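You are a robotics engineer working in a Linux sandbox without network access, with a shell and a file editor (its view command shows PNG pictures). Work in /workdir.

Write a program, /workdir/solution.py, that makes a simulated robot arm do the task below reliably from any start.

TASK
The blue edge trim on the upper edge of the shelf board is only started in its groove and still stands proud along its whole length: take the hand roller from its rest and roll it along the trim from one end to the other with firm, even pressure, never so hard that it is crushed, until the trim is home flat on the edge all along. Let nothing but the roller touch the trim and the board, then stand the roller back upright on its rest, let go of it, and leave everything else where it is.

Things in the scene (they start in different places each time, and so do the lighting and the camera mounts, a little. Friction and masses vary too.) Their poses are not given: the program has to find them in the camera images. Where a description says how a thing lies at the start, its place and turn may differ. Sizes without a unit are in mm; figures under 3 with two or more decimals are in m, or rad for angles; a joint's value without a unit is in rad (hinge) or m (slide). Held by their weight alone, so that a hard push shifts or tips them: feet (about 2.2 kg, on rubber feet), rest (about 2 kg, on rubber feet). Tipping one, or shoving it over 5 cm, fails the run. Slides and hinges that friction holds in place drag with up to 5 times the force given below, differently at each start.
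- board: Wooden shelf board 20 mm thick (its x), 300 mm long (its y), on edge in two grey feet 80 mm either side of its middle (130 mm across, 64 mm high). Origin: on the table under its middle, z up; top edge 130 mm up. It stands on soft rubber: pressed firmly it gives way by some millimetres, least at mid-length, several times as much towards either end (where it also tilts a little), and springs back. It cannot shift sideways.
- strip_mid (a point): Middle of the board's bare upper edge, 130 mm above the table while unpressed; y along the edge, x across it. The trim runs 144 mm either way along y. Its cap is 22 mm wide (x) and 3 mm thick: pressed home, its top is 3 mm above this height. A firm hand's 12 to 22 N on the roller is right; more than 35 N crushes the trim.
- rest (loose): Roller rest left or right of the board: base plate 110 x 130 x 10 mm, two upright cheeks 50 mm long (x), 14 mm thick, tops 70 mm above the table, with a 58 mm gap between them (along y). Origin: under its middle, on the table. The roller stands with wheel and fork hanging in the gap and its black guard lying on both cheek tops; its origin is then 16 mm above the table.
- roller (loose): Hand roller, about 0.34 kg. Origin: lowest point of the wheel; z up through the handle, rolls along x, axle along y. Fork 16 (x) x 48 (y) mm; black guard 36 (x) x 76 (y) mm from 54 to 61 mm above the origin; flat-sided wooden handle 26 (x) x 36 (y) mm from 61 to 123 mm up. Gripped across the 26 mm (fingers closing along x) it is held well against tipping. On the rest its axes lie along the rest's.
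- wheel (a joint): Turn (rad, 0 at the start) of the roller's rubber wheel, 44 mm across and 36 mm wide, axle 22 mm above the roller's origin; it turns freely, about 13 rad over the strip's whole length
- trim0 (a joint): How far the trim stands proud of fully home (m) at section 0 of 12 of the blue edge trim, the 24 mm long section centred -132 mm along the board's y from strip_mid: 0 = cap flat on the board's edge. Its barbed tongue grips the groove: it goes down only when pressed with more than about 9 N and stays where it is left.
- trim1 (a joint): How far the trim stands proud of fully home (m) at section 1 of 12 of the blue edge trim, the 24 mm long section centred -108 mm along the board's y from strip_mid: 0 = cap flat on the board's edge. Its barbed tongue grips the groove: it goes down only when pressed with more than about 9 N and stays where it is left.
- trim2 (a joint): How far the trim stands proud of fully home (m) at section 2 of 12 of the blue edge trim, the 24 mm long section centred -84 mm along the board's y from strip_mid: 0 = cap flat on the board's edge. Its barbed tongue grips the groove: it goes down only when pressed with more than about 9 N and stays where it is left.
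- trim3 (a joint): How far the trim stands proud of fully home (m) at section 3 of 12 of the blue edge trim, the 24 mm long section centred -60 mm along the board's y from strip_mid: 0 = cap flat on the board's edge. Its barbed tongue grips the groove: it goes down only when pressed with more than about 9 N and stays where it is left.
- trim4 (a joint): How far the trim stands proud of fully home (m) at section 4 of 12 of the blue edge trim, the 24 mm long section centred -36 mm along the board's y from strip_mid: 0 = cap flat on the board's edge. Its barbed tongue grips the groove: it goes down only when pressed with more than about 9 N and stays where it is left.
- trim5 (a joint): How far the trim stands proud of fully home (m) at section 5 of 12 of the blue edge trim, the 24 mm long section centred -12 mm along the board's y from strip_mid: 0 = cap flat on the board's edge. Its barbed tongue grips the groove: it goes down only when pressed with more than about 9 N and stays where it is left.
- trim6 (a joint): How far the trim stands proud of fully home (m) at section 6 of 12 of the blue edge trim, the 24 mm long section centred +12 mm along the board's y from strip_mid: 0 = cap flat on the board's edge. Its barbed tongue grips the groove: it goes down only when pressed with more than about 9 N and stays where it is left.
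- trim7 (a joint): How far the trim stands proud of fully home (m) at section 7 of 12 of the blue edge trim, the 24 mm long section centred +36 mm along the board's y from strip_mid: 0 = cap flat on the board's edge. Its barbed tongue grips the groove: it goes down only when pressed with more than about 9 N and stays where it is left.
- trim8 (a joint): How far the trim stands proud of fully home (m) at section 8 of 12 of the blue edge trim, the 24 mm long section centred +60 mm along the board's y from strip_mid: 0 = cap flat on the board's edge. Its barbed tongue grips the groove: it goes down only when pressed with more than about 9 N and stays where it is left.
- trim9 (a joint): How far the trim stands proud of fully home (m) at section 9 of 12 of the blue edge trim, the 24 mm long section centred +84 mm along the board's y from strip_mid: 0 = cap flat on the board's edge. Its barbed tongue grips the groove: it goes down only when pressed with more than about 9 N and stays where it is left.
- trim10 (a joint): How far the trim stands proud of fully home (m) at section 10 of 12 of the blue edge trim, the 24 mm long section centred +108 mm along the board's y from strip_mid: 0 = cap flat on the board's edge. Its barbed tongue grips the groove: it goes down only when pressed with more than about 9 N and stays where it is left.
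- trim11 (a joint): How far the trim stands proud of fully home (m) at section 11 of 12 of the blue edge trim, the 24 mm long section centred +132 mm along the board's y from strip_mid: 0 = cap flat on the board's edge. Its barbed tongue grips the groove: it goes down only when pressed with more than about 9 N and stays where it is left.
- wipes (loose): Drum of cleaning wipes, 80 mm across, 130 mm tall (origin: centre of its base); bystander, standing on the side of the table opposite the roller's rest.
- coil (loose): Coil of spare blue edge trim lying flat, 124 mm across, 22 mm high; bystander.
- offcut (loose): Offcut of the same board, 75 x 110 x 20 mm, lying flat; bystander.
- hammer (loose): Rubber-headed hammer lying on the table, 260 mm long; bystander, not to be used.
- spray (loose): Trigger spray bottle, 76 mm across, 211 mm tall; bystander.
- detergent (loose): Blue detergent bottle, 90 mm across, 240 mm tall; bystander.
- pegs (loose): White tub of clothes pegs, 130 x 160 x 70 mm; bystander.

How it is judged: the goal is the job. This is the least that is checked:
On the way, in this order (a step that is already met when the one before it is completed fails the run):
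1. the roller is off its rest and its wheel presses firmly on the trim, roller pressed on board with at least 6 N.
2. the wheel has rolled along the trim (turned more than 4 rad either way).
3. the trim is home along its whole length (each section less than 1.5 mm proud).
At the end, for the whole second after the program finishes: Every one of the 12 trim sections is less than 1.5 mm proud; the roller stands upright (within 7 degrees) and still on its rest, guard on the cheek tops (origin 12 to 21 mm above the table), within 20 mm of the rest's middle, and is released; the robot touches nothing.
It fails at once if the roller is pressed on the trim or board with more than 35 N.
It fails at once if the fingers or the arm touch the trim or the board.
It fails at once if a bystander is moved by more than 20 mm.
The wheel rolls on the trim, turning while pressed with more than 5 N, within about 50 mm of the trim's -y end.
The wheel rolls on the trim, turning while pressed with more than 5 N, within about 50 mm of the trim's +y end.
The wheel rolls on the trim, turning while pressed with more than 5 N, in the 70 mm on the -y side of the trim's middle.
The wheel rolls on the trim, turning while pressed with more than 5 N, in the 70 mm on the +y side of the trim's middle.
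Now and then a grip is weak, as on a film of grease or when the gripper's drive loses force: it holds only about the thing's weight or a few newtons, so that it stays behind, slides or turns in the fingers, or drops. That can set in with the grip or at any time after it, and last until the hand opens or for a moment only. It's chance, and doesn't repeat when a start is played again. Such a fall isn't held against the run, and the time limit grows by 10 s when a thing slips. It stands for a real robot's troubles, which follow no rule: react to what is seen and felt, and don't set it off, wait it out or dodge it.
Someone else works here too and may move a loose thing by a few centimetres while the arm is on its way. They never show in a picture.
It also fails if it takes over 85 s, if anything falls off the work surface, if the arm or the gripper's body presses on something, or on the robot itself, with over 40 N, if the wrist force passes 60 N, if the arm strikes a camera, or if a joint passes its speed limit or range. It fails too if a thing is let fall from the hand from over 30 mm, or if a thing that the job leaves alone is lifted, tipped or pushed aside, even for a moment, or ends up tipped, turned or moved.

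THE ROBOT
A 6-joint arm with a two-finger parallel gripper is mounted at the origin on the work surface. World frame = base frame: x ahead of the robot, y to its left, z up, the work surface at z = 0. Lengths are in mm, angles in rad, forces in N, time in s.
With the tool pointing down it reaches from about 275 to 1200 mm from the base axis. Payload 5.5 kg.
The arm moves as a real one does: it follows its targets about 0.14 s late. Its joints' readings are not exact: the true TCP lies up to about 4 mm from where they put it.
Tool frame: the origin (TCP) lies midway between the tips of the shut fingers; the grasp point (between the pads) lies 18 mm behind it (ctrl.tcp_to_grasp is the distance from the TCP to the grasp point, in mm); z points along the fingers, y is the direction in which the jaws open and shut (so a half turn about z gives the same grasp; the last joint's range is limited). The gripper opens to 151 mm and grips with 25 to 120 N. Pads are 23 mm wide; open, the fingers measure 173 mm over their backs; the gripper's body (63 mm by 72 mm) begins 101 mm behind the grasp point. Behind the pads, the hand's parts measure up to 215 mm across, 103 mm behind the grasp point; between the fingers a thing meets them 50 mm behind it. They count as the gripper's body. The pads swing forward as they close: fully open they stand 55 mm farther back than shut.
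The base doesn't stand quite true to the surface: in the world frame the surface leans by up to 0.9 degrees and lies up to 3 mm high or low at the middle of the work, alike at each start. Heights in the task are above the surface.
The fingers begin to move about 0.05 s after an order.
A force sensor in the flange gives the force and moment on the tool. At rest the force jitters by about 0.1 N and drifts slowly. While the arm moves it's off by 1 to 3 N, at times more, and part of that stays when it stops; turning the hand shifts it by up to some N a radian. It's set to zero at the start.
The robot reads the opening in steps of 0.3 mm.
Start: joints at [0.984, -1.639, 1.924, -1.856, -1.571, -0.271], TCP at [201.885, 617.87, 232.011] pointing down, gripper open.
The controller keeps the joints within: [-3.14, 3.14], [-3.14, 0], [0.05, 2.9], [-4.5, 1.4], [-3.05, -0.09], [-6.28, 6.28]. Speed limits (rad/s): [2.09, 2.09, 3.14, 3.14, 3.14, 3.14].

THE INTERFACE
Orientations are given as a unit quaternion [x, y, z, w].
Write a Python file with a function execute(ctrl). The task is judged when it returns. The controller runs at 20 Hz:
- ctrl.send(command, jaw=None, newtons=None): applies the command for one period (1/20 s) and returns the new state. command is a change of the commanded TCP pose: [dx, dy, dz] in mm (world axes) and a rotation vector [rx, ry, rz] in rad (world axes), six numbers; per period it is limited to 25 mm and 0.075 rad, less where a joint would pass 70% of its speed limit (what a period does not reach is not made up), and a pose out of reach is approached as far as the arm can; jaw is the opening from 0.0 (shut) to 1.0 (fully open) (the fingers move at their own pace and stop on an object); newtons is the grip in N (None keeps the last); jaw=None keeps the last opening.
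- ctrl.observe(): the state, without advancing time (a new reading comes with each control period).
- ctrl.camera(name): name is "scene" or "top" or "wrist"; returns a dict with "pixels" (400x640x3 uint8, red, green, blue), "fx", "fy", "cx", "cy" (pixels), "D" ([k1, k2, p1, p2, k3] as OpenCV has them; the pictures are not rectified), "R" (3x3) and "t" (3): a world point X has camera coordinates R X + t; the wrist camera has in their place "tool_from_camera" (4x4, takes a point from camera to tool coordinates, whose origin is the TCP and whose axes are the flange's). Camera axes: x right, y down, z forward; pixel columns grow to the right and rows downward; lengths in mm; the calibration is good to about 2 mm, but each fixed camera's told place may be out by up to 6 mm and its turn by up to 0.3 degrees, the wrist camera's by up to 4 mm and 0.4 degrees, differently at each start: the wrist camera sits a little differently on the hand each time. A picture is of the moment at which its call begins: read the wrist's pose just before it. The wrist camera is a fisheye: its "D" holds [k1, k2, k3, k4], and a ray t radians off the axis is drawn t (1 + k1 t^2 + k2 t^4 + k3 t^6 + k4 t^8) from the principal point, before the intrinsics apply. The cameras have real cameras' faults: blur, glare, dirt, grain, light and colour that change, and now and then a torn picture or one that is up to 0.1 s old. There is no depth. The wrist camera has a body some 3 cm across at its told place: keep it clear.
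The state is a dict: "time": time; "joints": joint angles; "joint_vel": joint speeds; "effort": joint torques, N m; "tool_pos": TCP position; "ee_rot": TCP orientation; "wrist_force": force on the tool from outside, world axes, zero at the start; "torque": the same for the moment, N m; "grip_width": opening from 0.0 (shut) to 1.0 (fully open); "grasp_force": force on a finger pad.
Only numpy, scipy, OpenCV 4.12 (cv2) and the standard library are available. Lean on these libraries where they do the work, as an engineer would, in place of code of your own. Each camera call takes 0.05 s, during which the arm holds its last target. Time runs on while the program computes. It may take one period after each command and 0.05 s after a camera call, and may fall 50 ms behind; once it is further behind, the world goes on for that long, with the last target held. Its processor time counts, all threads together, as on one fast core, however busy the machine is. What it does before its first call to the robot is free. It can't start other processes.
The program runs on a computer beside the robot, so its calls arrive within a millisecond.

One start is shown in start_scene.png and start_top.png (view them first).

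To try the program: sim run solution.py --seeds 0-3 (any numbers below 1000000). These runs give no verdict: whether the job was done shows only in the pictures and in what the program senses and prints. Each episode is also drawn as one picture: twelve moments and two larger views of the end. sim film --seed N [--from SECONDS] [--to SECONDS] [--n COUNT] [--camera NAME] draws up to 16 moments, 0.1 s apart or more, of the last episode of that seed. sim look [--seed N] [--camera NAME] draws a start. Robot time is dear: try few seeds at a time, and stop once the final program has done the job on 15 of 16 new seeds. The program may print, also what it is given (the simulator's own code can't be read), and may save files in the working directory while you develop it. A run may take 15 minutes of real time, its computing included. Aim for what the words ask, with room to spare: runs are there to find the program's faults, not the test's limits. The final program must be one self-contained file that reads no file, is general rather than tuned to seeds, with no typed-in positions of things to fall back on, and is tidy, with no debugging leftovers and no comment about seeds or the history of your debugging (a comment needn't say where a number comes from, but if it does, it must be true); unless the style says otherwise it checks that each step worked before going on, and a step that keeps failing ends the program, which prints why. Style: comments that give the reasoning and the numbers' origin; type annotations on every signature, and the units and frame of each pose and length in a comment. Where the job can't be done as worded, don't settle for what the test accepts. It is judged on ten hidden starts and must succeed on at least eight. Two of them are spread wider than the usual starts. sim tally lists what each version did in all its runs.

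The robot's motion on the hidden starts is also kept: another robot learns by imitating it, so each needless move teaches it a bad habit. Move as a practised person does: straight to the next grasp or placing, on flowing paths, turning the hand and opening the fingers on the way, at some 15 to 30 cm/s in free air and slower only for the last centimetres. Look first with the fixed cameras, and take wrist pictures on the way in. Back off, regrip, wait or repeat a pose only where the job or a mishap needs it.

```bash
cd /workdir; ls -la; sim --help; sim run --help; sim film --help; sim look --help; nproc; python3 -V
```

View /workdir/start_scene.png

View /workdir/start_top.png

```text
total 880
drwxr-xr-x  3 agent agent   4096 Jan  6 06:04 .
drwxr-xr-x 23 root  root    4096 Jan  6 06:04 ..
drwxr-xr-x  2 agent agent   4096 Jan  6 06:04 pics
-rw-r--r--  1 agent agent 566425 Jan  1  1970 start_scene.png
-rw-r--r--  1 agent agent 318886 Jan  1  1970 start_top.png
usage: sim [-h] {run,look,film,tally} ...

positional arguments:
  {run,look,film,tally}

options:
  -h, --help            show this help message and exit
usage: sim run [-h] [--seeds SEEDS] [--film] program

positional arguments:
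  program

options:
  -h, --help     show this help message and exit
  --seeds SEEDS
  --film
usage: sim film [-h] [--seed SEED] [--from START] [--to STOP] [--n N]
                [--camera CAMERA]

options:
  -h, --help       show this help message and exit
  --seed SEED
  --from START
  --to STOP
  --n N
  --camera CAMERA
usage: sim look [-h] [--seed SEED] [--camera CAMERA]

options:
  -h, --help       show this help message and exit
  --seed SEED
  --camera CAMERA
4
Python 3.13.15
```

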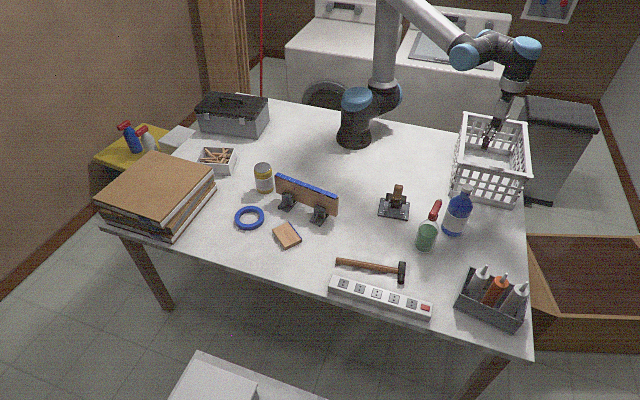

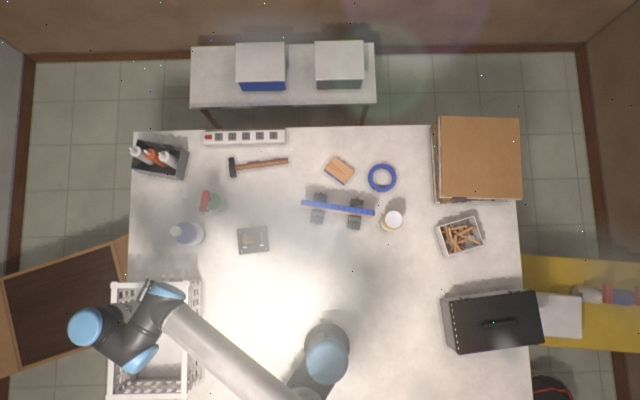

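```bash
cd /workdir; mkdir -p d; cat > grab.py <<'E'
import pickle, numpy as np, os
def execute(ctrl):
    s=ctrl.observe()
    o={'s':s}
    for n in ['top','scene','wrist']:
        o[n]=[ctrl.camera(n) for _ in range(3)]
    k=len([f for f in os.listdir('/workdir/d') if f.startswith('g')])
    tag=int(abs(o['top'][0]['t'][0])*1e4)%100000
    pickle.dump(o,open(f'/workdir/d/g{tag}.pk','wb'))
    print(tag,s,ctrl.tcp_to_grasp,[a for a in dir(ctrl) if not a.startswith('_')])
    for n in ['top','scene','wrist']:
        print(n,{k:v for k,v in o[n][0].items() if k!='pixels'})
E
time sim run grab.py --seeds 0-1; ls d pics; sim look --seed 2 --camera wrist; sim tally
```

```text
seed 0: ran (1.75 s)
  peaks (forces smoothed over 0.04 s; joint_speed as a share of its limit): {'wrist_N': 0.04, 'joint_speed': 0.0}
  printed:
    60827 {'time': 0.0, 'joints': array([ 0.98398905, -1.63870589,  1.92422074, -1.85629586, -1.57079848,
           -0.27102826]), 'joint_vel': array([ 0.00102634, -0.00035553, -0.00172008, -0.00103894, -0.0006412 ,
           -0.00052679]), 'effort': array([ 9.66608674e-02, -3.97944379e+01, -4.72801055e+01, -4.56388891e+00,
            4.64117201e-02,  5.45567660e-03]), 'tool_pos': array([201.88396868, 617.85672069, 232.00020841]), 'ee_rot': array([ 8.09492761e-01,  5.87129858e-01, -6.80531560e-06,  3.68193868e-06]), 'wrist_force': array([0., 0., 0.]), 'torque': array([-6.25361118e-05, -8.79903072e-04,  5.32262519e-04]), 'grasp_force': 0.0, 'grip_width': 1.0003912466843503} 18.0 ['Unreachable', 'camera', 'observe', 'send', 'tcp_to_grasp']
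    top {'fx': 390.7, 'fy': 390.15, 'cx': 324.14, 'cy': 202.49, 'D': array([-0.05513,  0.06234, -0.00062,  0.00087, -0.02063]), 'R': array([[-0.00735005, -0.99985725,  0.01521347],
           [-0.98953609,  0.00508014, -0.14419611],
           [ 0.14409824, -0.01611412, -0.98943218]]), 't': array([   6.08277302,  593.52348164, 1607.17262445])}
    scene {'fx': 366.18, 'fy': 366.23, 'cx': 321.49, 'cy': 195.12, 'D': array([-0.03299,  0.0374 ,  0.00034, -0.00014, -0.01302]), 'R': array([[-0.34688132,  0.93788038, -0.00733075],
           [ 0.67386231,  0.24378075, -0.69748157],
           [-0.65236718, -0.24688324, -0.71656523]]), 't': array([ 178.297508  , -320.57793474, 1976.7176004 ])}
    wrist {'fx': 419.3, 'fy': 419.0, 'cx': 319.5, 'cy': 199.5, 'D': array([-0.012,  0.   ,  0.   ,  0.   ]), 'tool_from_camera': array([[-1.31239769e-03, -9.48667686e-01, -3.16271875e-01,
             8.58233587e+01],
           [ 9.99998984e-01, -1.42078029e-03,  1.12093410e-04,
            -3.69121874e+00],
           [-5.55692242e-04, -3.16271407e-01,  9.48668587e-01,
            -2.23214234e+02],
           [ 0.00000000e+00,  0.00000000e+00,  0.00000000e+00,
             1.00000000e+00]])}
seed 1: ran (1.75 s)
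  peaks (forces smoothed over 0.04 s; joint_speed as a share of its limit): {'wrist_N': 0.04, 'joint_speed': 0.0}
  printed:
    6051 {'time': 0.0, 'joints': array([ 0.98400227, -1.63869378,  1.92420232, -1.85630901, -1.57079475,
           -0.27099331]), 'joint_vel': array([-0.00028664,  0.00057003, -0.00144005, -0.00032775,  0.0030124 ,
            0.00112989]), 'effort': array([ 9.96285708e-02, -3.98123835e+01, -4.72733322e+01, -4.56185654e+00,
            6.15344760e-02,  1.27257382e-02]), 'tool_pos': array([201.88353504, 617.87370893, 232.00650984]), 'ee_rot': array([ 8.09499142e-01,  5.87121060e-01,  1.66639041e-06, -1.46439119e-06]), 'wrist_force': array([0., 0., 0.]), 'torque': array([0.01019858, 0.00679866, 0.00384294]), 'grasp_force': 0.0, 'grip_width': 1.0003912466843503} 18.0 ['Unreachable', 'camera', 'observe', 'send', 'tcp_to_grasp']
    top {'fx': 390.7, 'fy': 390.15, 'cx': 324.14, 'cy': 202.49, 'D': array([-0.05513,  0.06234, -0.00062,  0.00087, -0.02063]), 'R': array([[-0.01998919, -0.99975579,  0.00942258],
           [-0.98845154,  0.01834546, -0.15042275],
           [ 0.15021316, -0.01232059, -0.98857686]]), 't': array([  30.6051653 ,  588.75293052, 1626.83736011])}
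    scene {'fx': 366.18, 'fy': 366.23, 'cx': 321.49, 'cy': 195.12, 'D': array([-0.03299,  0.0374 ,  0.00034, -0.00014, -0.01302]), 'R': array([[-0.32253474,  0.94652616, -0.00771857],
           [ 0.67461141,  0.22414277, -0.70332031],
           [-0.66398101, -0.23205227, -0.71083117]]), 't': array([ 158.58878013, -330.75201005, 1951.94828433])}
    wrist {'fx': 419.3, 'fy': 419.0, 'cx': 319.5, 'cy': 199.5, 'D': array([-0.012,  0.   ,  0.   ,  0.   ]), 'tool_from_camera': array([[-1.31239769e-03, -9.48667686e-01, -3.16271875e-01,
             8.58233659e+01],
           [ 9.99998984e-01, -1.42078029e-03,  1.12093410e-04,
            -3.69098936e+00],
           [-5.55692242e-04, -3.16271407e-01,  9.48668587e-01,
            -2.23214666e+02],
           [ 0.00000000e+00,  0.00000000e+00,  0.00000000e+00,
             1.00000000e+00]])}
2 run
d:
g6051.pk
g60827.pk

pics:
picture: /workdir/pics/look_1.png
version 1, grab.py: 2 runs, on seeds 0-1; peak wrist force 0 N, highest fall 0 mm, largest shift of a thing to be left alone 0 mm
The program as it stands hasn't run.

real	0m6.163s
user	0m0.024s
sys	0m0.005s
```

```bash
cd /workdir; sed -i '/print/d;$d' grab.py; sed -i '$d' grab.py; echo "    print(tag)" >> grab.py; cat grab.py; sim run grab.py --seeds 2-15 | grep -v peaks | tr '\n' ' '
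```

View /workdir/pics/look_1.png

```text
import pickle, numpy as np, os
def execute(ctrl):
    s=ctrl.observe()
    o={'s':s}
    for n in ['top','scene','wrist']:
        o[n]=[ctrl.camera(n) for _ in range(3)]
    k=len([f for f in os.listdir('/workdir/d') if f.startswith('g')])
    tag=int(abs(o['top'][0]['t'][0])*1e4)%100000
    pickle.dump(o,open(f'/workdir/d/g{tag}.pk','wb'))
    print(tag)
seed 2: ran (1.75 s)   printed:     67937 seed 3: ran (1.75 s)   printed:     30026 seed 4: ran (1.75 s)   printed:     41327 seed 5: ran (1.75 s)   printed:     34856 seed 6: ran (1.75 s)   printed:     1187 seed 7: ran (1.75 s)   printed:     85877 seed 8: ran (1.75 s)   printed:     3811 seed 9: ran (1.75 s)   printed:     45397 seed 10: ran (1.75 s)   printed:     45678 seed 11: ran (1.75 s)   printed:     73177 seed 12: ran (1.75 s)   printed:     31831 seed 13: ran (1.75 s)   printed:     10142 seed 14: ran (1.75 s)   printed:     77924 seed 15: ran (1.75 s)   printed:     94276 14 run
```

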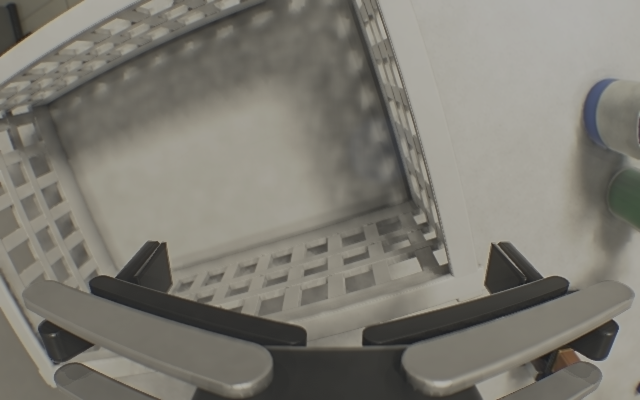

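```bash
cd /workdir; i=0; for t in 60827 6051 67937 30026 41327 34856 1187 85877 3811 45397 45678 73177 31831 10142 77924 94276; do mv d/g$t.pk d/s$i.pk; i=$((i+1)); done
cat > mont.py <<'E'
import pickle,cv2,numpy as np
for n,(x0,x1,y0,y1) in {'top':(150,490,120,320),'scene':(170,510,110,310)}.items():
    ims=[]
    for i in range(16):
        o=pickle.load(open(f'd/s{i}.pk','rb'))
        im=cv2.resize(o[n][0]['pixels'][y0:y1,x0:x1,::-1],None,fx=1.5,fy=1.5,interpolation=cv2.INTER_CUBIC)
        cv2.putText(im,str(i),(5,20),0,.7,(0,0,255),2);ims.append(im)
    cv2.imwrite(f'pics/m_{n}.png',np.vstack([np.hstack(ims[k:k+4]) for k in range(0,16,4)]))
E
python3 mont.py
```

View /workdir/pics/m_top.png

View /workdir/pics/m_scene.png

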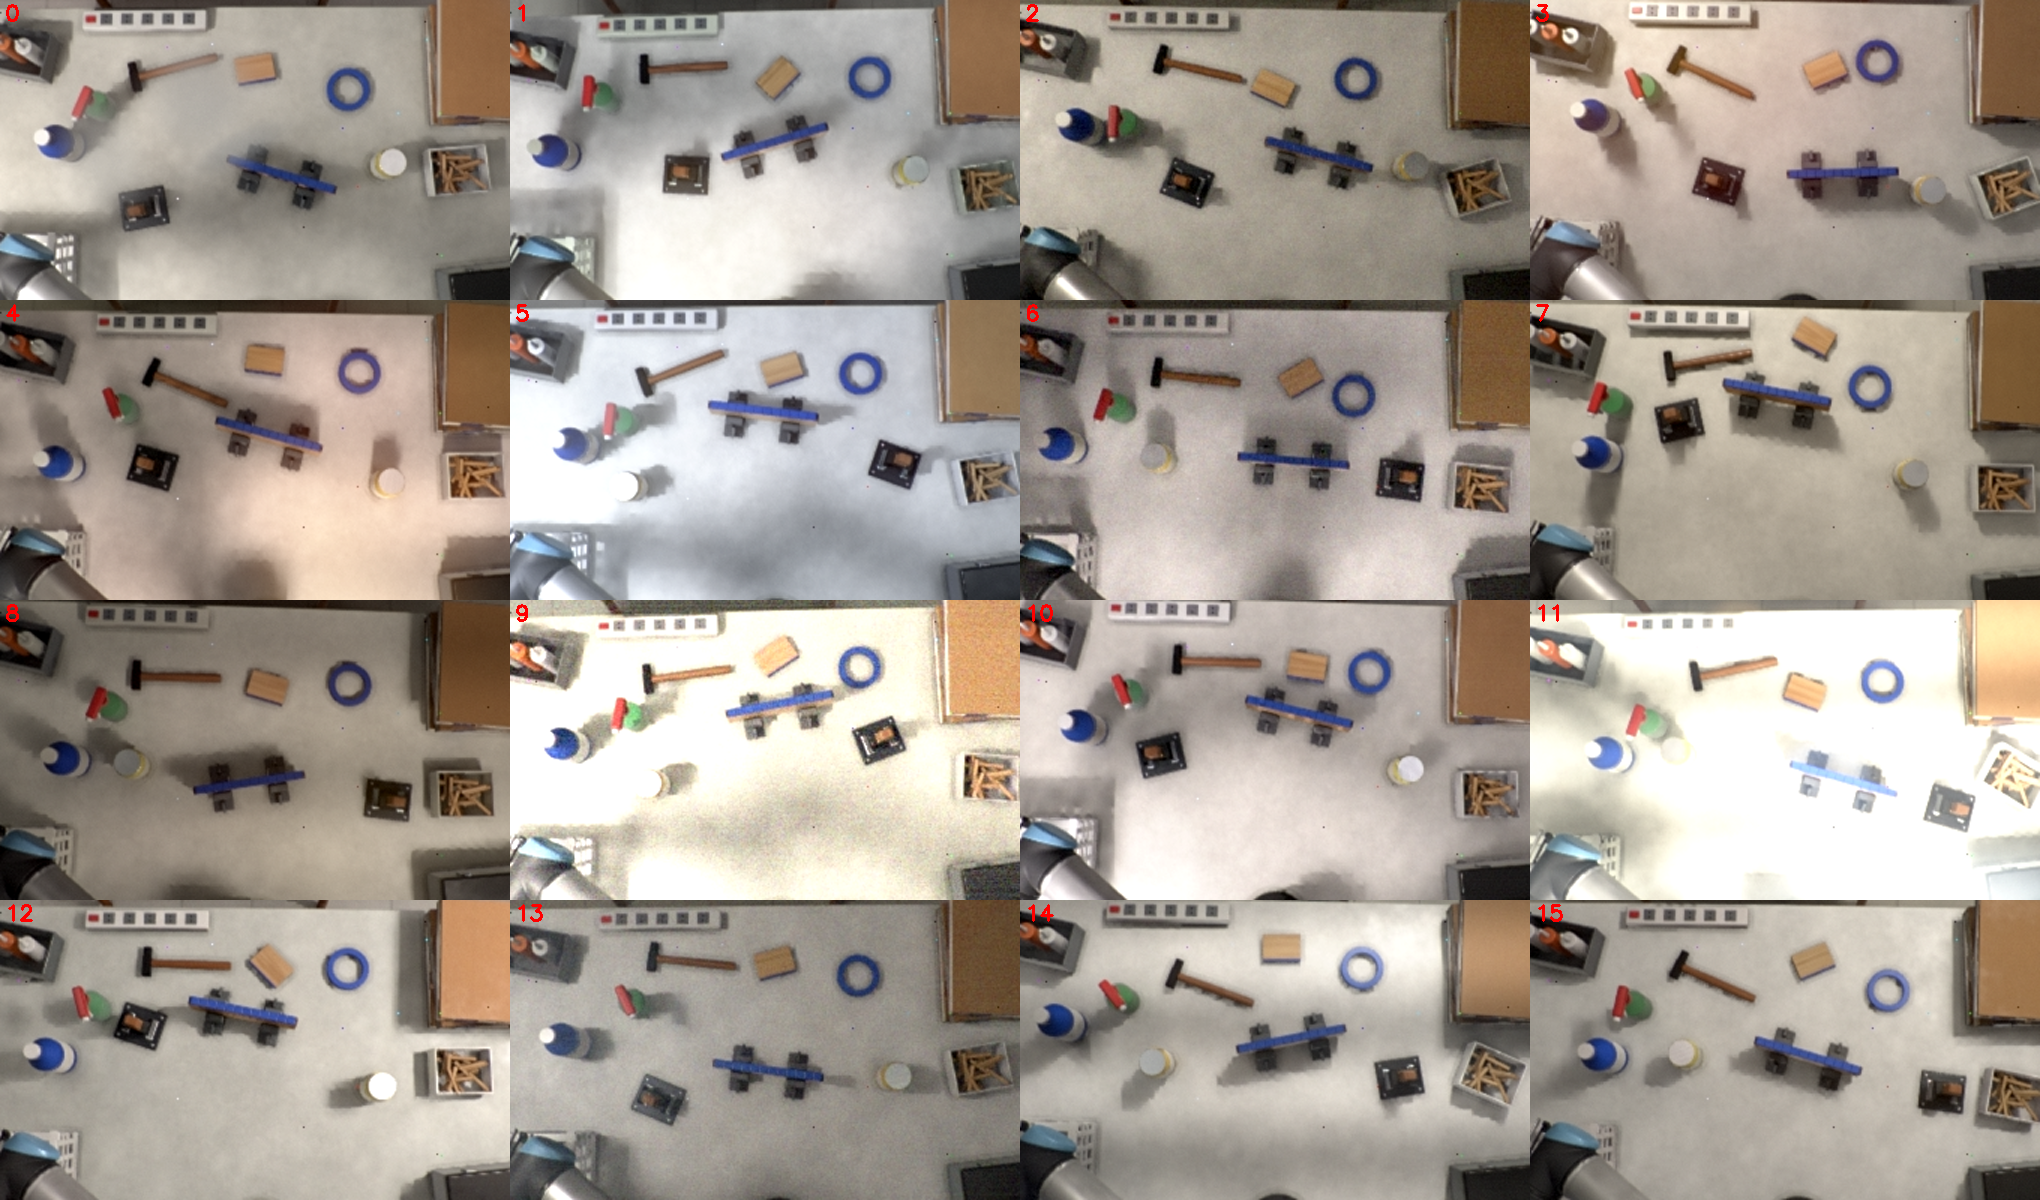

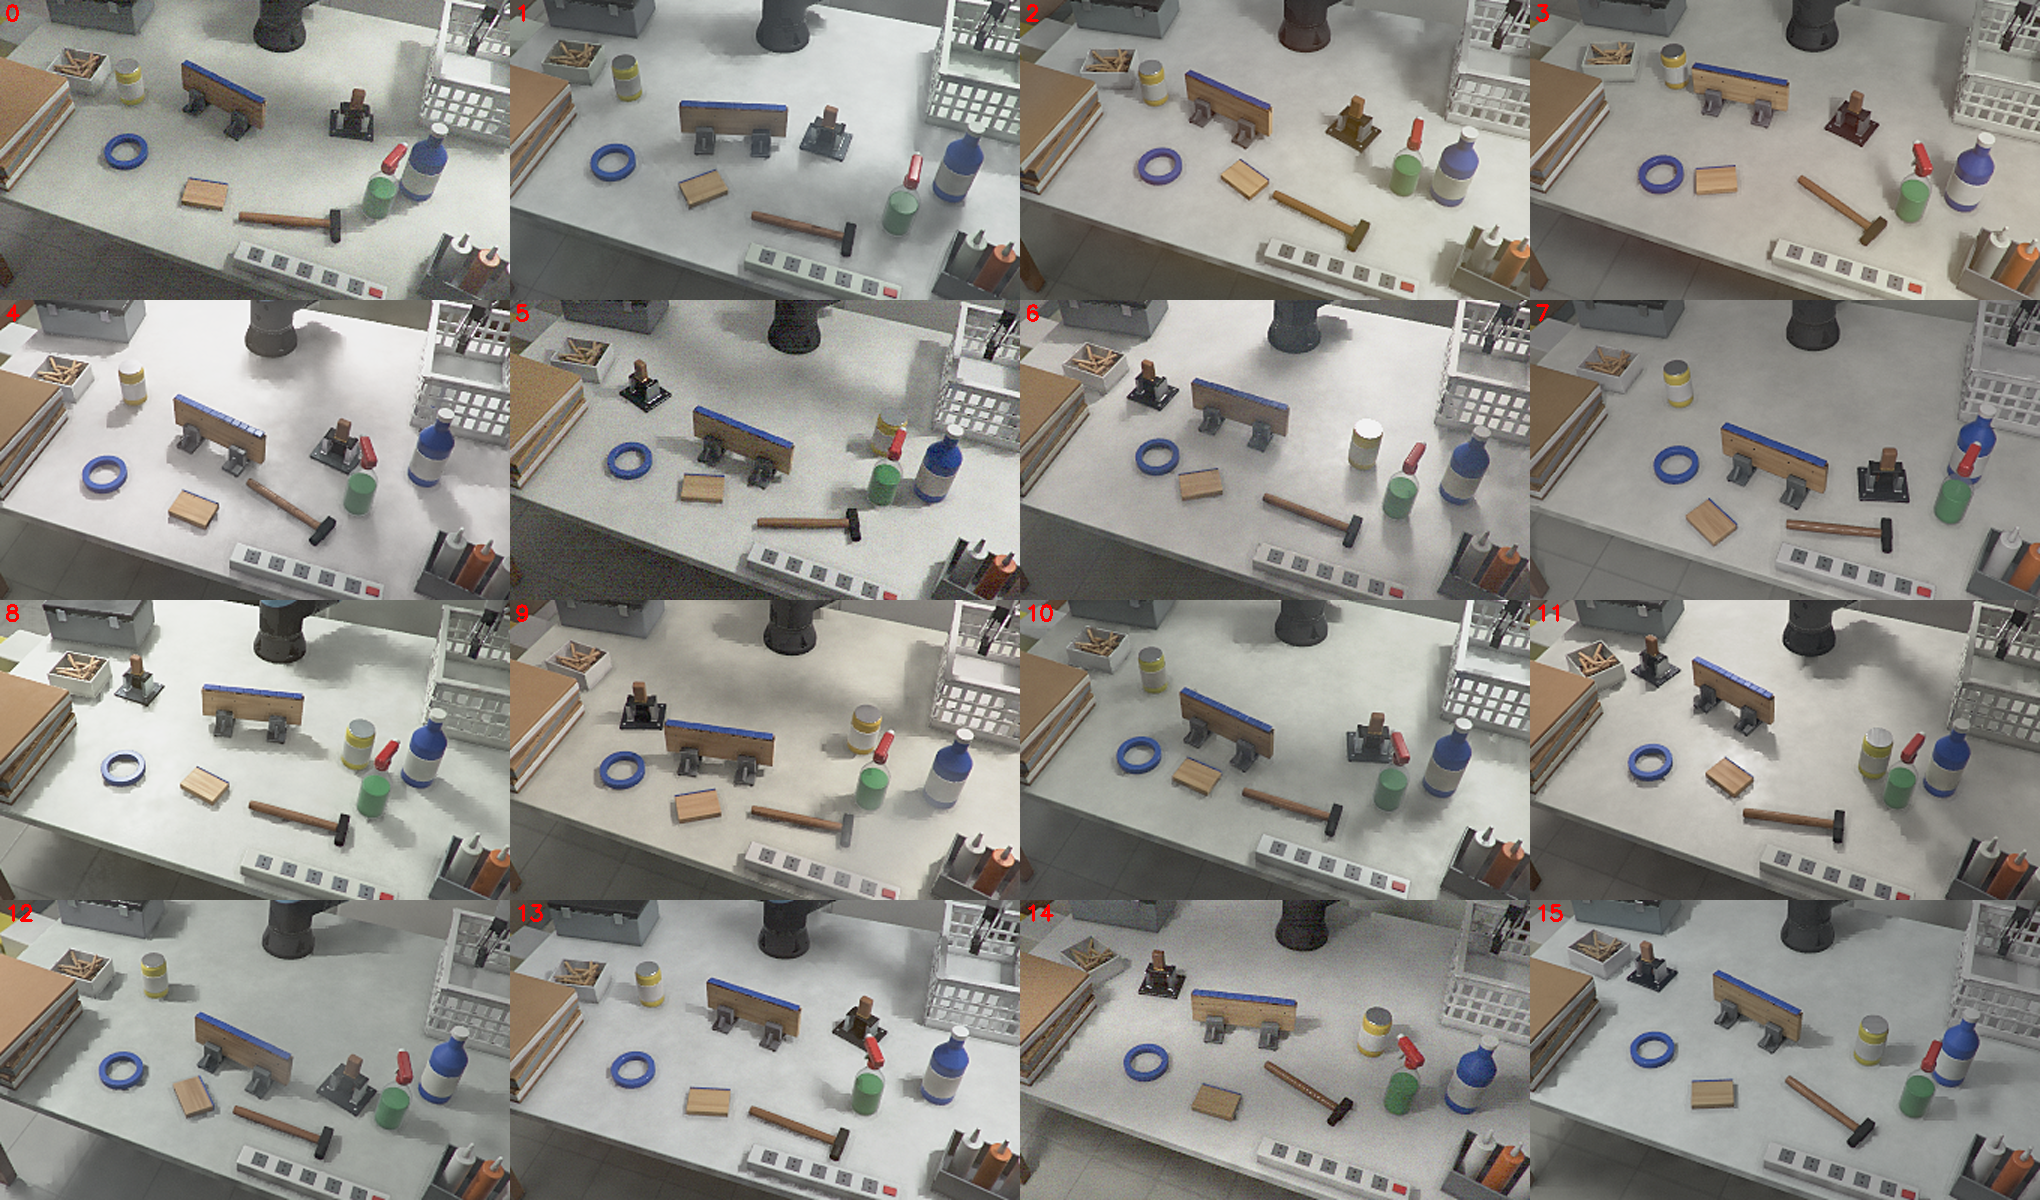

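```bash
cd /workdir; cat > vis.py <<'E'
from __future__ import annotations
from dataclasses import dataclass
from typing import Any
import cv2, numpy as np
from scipy.spatial.transform import Rotation
cv2.setNumThreads(1)
Array=np.ndarray
class View:
    def __init__(self, shot, state=None):
        self.rgb=shot['pixels']; self.f=np.array([shot['fx'],shot['fy']]); self.c=np.array([shot['cx'],shot['cy']]); self.D=np.asarray(shot['D'])
        self.fisheye='tool_from_camera' in shot
        if self.fisheye:
            T=np.asarray(shot['tool_from_camera']); Rt=Rotation.from_quat(state['ee_rot']).as_matrix()
            self.R=(Rt@T[:3,:3]).T; self.eye=Rt@T[:3,3]+state['tool_pos']
        else:
            self.R=np.asarray(shot['R']); self.eye=-self.R.T@shot['t']
    def project(self,P):
        q=(P-self.eye)@self.R.T
        if self.fisheye:
            r=np.hypot(q[...,0],q[...,1])+1e-9; t=np.arctan2(r,q[...,2])
            xy=q[...,:2]*(t*np.polyval([*self.D[::-1],1],t*t)/r)[...,None]
        else:
            k1,k2,p1,p2,k3=self.D; x=q[...,0]/q[...,2]; y=q[...,1]/q[...,2]; r2=x*x+y*y; g=1+r2*(k1+r2*(k2+r2*k3))
            xy=np.stack([x*g+2*p1*x*y+p2*(r2+2*x*x),y*g+p1*(r2+2*y*y)+2*p2*x*y],-1)
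        return xy*self.f+self.c
    def sample(self,P):
        return cv2.remap(self.rgb,self.project(P).astype(np.float32),None,cv2.INTER_LINEAR,borderMode=cv2.BORDER_REPLICATE).astype(np.float32)
def grid(x0,x1,y0,y1,z,cell):
    x,y=np.meshgrid(np.arange(x0,x1,cell),np.arange(y0,y1,cell),indexing='ij'); return np.stack([x,y,np.full_like(x,z)],-1).astype(float)
def patch_mean(img,cell,yaw,cx,cy,sx,sy):
    n=int(np.hypot(abs(cx)+sx/2,abs(cy)+sy/2)/cell)+1
    x,y=np.mgrid[-n:n+1,-n:n+1]*cell; c,s=np.cos(yaw),np.sin(yaw)
    k=np.clip((sx/2-abs(c*x+s*y-cx))/cell+.5,0,1)*np.clip((sy/2-abs(c*y-s*x-cy))/cell+.5,0,1)
    return cv2.filter2D(img,-1,(k/k.sum()).astype(np.float32))
def find_trim(v):
    G=grid(250,1000,-550,550,136,4.); im=v.sample(G); b=(im[...,2]-im[...,0])/(im.sum(-1)+30)
    best=(-1,)
    for yaw in np.radians(np.arange(-90,90,4)):
        pm=lambda *a:patch_mean(b,4,yaw,*a)
        sc=np.min([pm(0,y,18,90) for y in(-96,0,96)],0)-np.maximum(np.maximum(pm(30,0,12,288),pm(-30,0,12,288)),0)
        i=np.unravel_index(sc.argmax(),sc.shape)
        if sc[i]>best[0]: best=(sc[i],*G[i][:2],yaw)
    return np.array(best)
def find_rest(v):
    G=grid(250,1000,-600,600,10,4.); g=np.log(v.sample(G).mean(-1)+20)
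    im=v.sample(G+[0,0,129]); w=(im[...,0]-im[...,2])/(im.sum(-1)+30)
    w=cv2.blur(w,(6,6))-cv2.blur(w,(25,25)); w=cv2.dilate(w,np.ones((3,3)))
    best=(-1,);M=0
    for yaw in np.radians(np.arange(-90,90,6)):
        pm=lambda *a:patch_mean(g,4,yaw,*a)
        e=[pm(s*62,0,8,120)-pm(s*48,0,8,120) for s in(-1,1)]+[pm(0,s*72,100,8)-pm(0,s*58,100,8) for s in(-1,1)]
        sc=(np.min(e,0)+np.mean(e,0))/2*np.clip(w/.02,0,1);M=np.maximum(M,sc)
        i=np.unravel_index(sc.argmax(),sc.shape)
        if sc[i]>best[0]: best=(sc[i],*G[i][:2],yaw)
    M[np.hypot(G[...,0]-best[1],G[...,1]-best[2])<60]=0
    return np.array(best+(M.max(),))
if __name__=='__main__':
    import pickle,time
    np.set_printoptions(precision=2,suppress=True)
    for i in range(16):
        o=pickle.load(open(f'd/s{i}.pk','rb')); v=View(o['top'][0]); t=time.time()
        print(i,find_trim(v),find_rest(v),time.time()-t)
E
python3 vis.py
```

```text
0 [  0.22 442.   -66.    -0.31] [  0.45 362.   336.     0.21   0.27] 1.336899995803833
1 [  0.22 530.    10.     0.24] [  0.7  454.   268.    -0.1    0.28] 1.3501460552215576
2 [  0.26 506.   -98.    -0.24] [  0.9  426.   268.    -0.31   0.37] 1.273536205291748
3 [   0.18  434.   -130.      0.03] [  0.79 406.   232.    -0.31   0.29] 1.3406717777252197
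4 [  0.12 562.    34.    -0.24] [  1.1  470.   336.    -0.31   0.29] 1.328885793685913
5 [  0.24 610.    26.    -0.1 ] [   0.94  466.   -348.     -0.42    0.56] 1.266129493713379
6 [  0.24 490.   -26.    -0.03] [   0.97  446.   -344.     -0.1     0.32] 1.2571918964385986
7 [  0.21 662.    66.    -0.17] [  0.88 598.   352.     0.21   0.41] 1.2748525142669678
8 [  0.19 422.    38.     0.17] [   0.8   386.   -372.     -0.1     0.35] 1.2860236167907715
9 [  0.21 646.   -14.     0.17] [   0.82  550.   -304.      0.31    0.45] 1.3278019428253174
10 [  0.25 598.   -38.    -0.17] [  0.84 474.   344.     0.31   0.48] 1.3313329219818115
11 [   0.09  430.   -106.     -0.31] [   0.42  346.   -432.     -0.31    0.21] 1.343066692352295
12 [  0.24 618.    62.    -0.17] [  0.92 590.   356.    -0.31   0.32] 1.3201491832733154
13 [  0.22 454.    18.    -0.1 ] [  0.46 378.   340.    -0.42   0.4 ] 1.3079054355621338
14 [  0.21 518.   -14.     0.24] [   0.77  426.   -336.      0.21    0.3 ] 1.3112504482269287
15 [  0.21 482.   -10.    -0.24] [   0.68  394.   -408.     -0.1     0.28] 1.3175673484802246
```

```bash
cd /workdir; sed '/^if __name__/,$d' vis.py > ex1.py; cat >> ex1.py <<'E'
import pickle
def down(yaw): return Rotation.from_euler('z',yaw)*Rotation.from_euler('x',np.pi)
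def execute(ctrl):
    s=ctrl.observe(); P=[s['tool_pos'].copy(),Rotation.from_quat(s['ee_rot'])]; log=[]; shots=[]
    top=ctrl.camera('top'); v=View(top); tr=find_trim(v)[1:]; re=find_rest(v)[1:4]
    def go(p,yaw,T,jaw=None,cam=0):
        p0,R0=P; w=(down(yaw)*R0.inv()).as_rotvec(); n=int(T*20)
        for i in range(1,n+1):
            if cam and i%cam==1 and i<n: shots.append((ctrl.observe(),ctrl.camera('wrist'))); continue
            u=i/n;u=u**3*(10-15*u+6*u*u); q=p0+(np.array(p)-p0)*u; R=Rotation.from_rotvec(w*u)*R0
            s=ctrl.send([*(q-P[0]),*(R*P[1].inv()).as_rotvec()],jaw); P[:]=q,R; log.append((q,s))
    def snap():
        for i in range(8): log.append((P[0],ctrl.send([0]*6)))
        shots.append((ctrl.observe(),ctrl.camera('wrist'))); print(len(shots)-1,P[0]-ctrl.observe()['tool_pos'],ctrl.observe()['wrist_force'])
    y=re[2]+np.pi/2
    go(P[0]+[20,-40,70],1.255,.8)
    go([*re[:2],260],y,2,.55,5);snap()
    go([*re[:2],200],y,.8);snap()
    go([*re[:2],160],y,.8);snap()
    go([*re[:2],250],y,.8)
    go([*tr[:2],250],tr[2],2.5,None,6);snap()
    e=np.array([-np.sin(tr[2]),np.cos(tr[2])])
    go([*(tr[:2]+e*130),225],tr[2],1.5);snap()
    pickle.dump((tr,re,shots,log),open(f'/workdir/d/e{int(re[0])}_{int(re[1])}.pk','wb'))
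E
sim run ex1.py --seeds 11-12; ls d
```

```text
seed 11: ran (14.05 s, 1.25 s of it while the program computed)
  peaks (forces smoothed over 0.04 s; joint_speed as a share of its limit): {'wrist_N': 4.92, 'joint_speed': 0.67}
  printed:
    8 [  55.58510785 -462.20343166  -19.39851296] [ 0.17603948 -0.12953097  0.25535071]
    9 [  55.58114757 -462.19892049  -19.39464166] [ 0.01946917 -0.43333373  0.46415948]
    10 [  55.5877274 -462.2067593  -19.397797 ] [-0.43394661  0.30818529  0.20188087]
    20 [  59.62760557 -444.5532062   -19.57578146] [-1.86173146  2.07020285  0.03643726]
    21 [  59.62983188 -444.55010405  -19.57139368] [-1.73588075  1.63518779  0.19402221]
seed 12: ran (13.98 s, 1.18 s of it while the program computed)
  peaks (forces smoothed over 0.04 s; joint_speed as a share of its limit): {'wrist_N': 3.85, 'joint_speed': 0.29}
  printed:
    8 [ 31.24397462 -18.83258778  -3.58384761] [-0.51079995  0.02077358 -0.08984469]
    9 [ 31.24475327 -18.83879596  -3.58677224] [-0.28362685  0.00895186  0.25202378]
    10 [ 31.25911709 -18.84087227  -3.57183663] [-0.48245736 -0.13866188  0.5001161 ]
    20 [ 31.25037597 -18.8294641   -3.56267479] [0.73691372 2.02509455 0.1437231 ]
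    21 [ 31.24908438 -18.84405076  -3.57150326] [0.37251309 1.50390738 0.14314618]
seed 11 drawn, picture: /workdir/pics/film_18_11.png
seed 12 drawn, picture: /workdir/pics/film_18_12.png
2 run
e346_-432.pk
e590_356.pk
s0.pk
s1.pk
s10.pk
s11.pk
s12.pk
s13.pk
s14.pk
s15.pk
s2.pk
s3.pk
s4.pk
s5.pk
s6.pk
s7.pk
s8.pk
s9.pk
```

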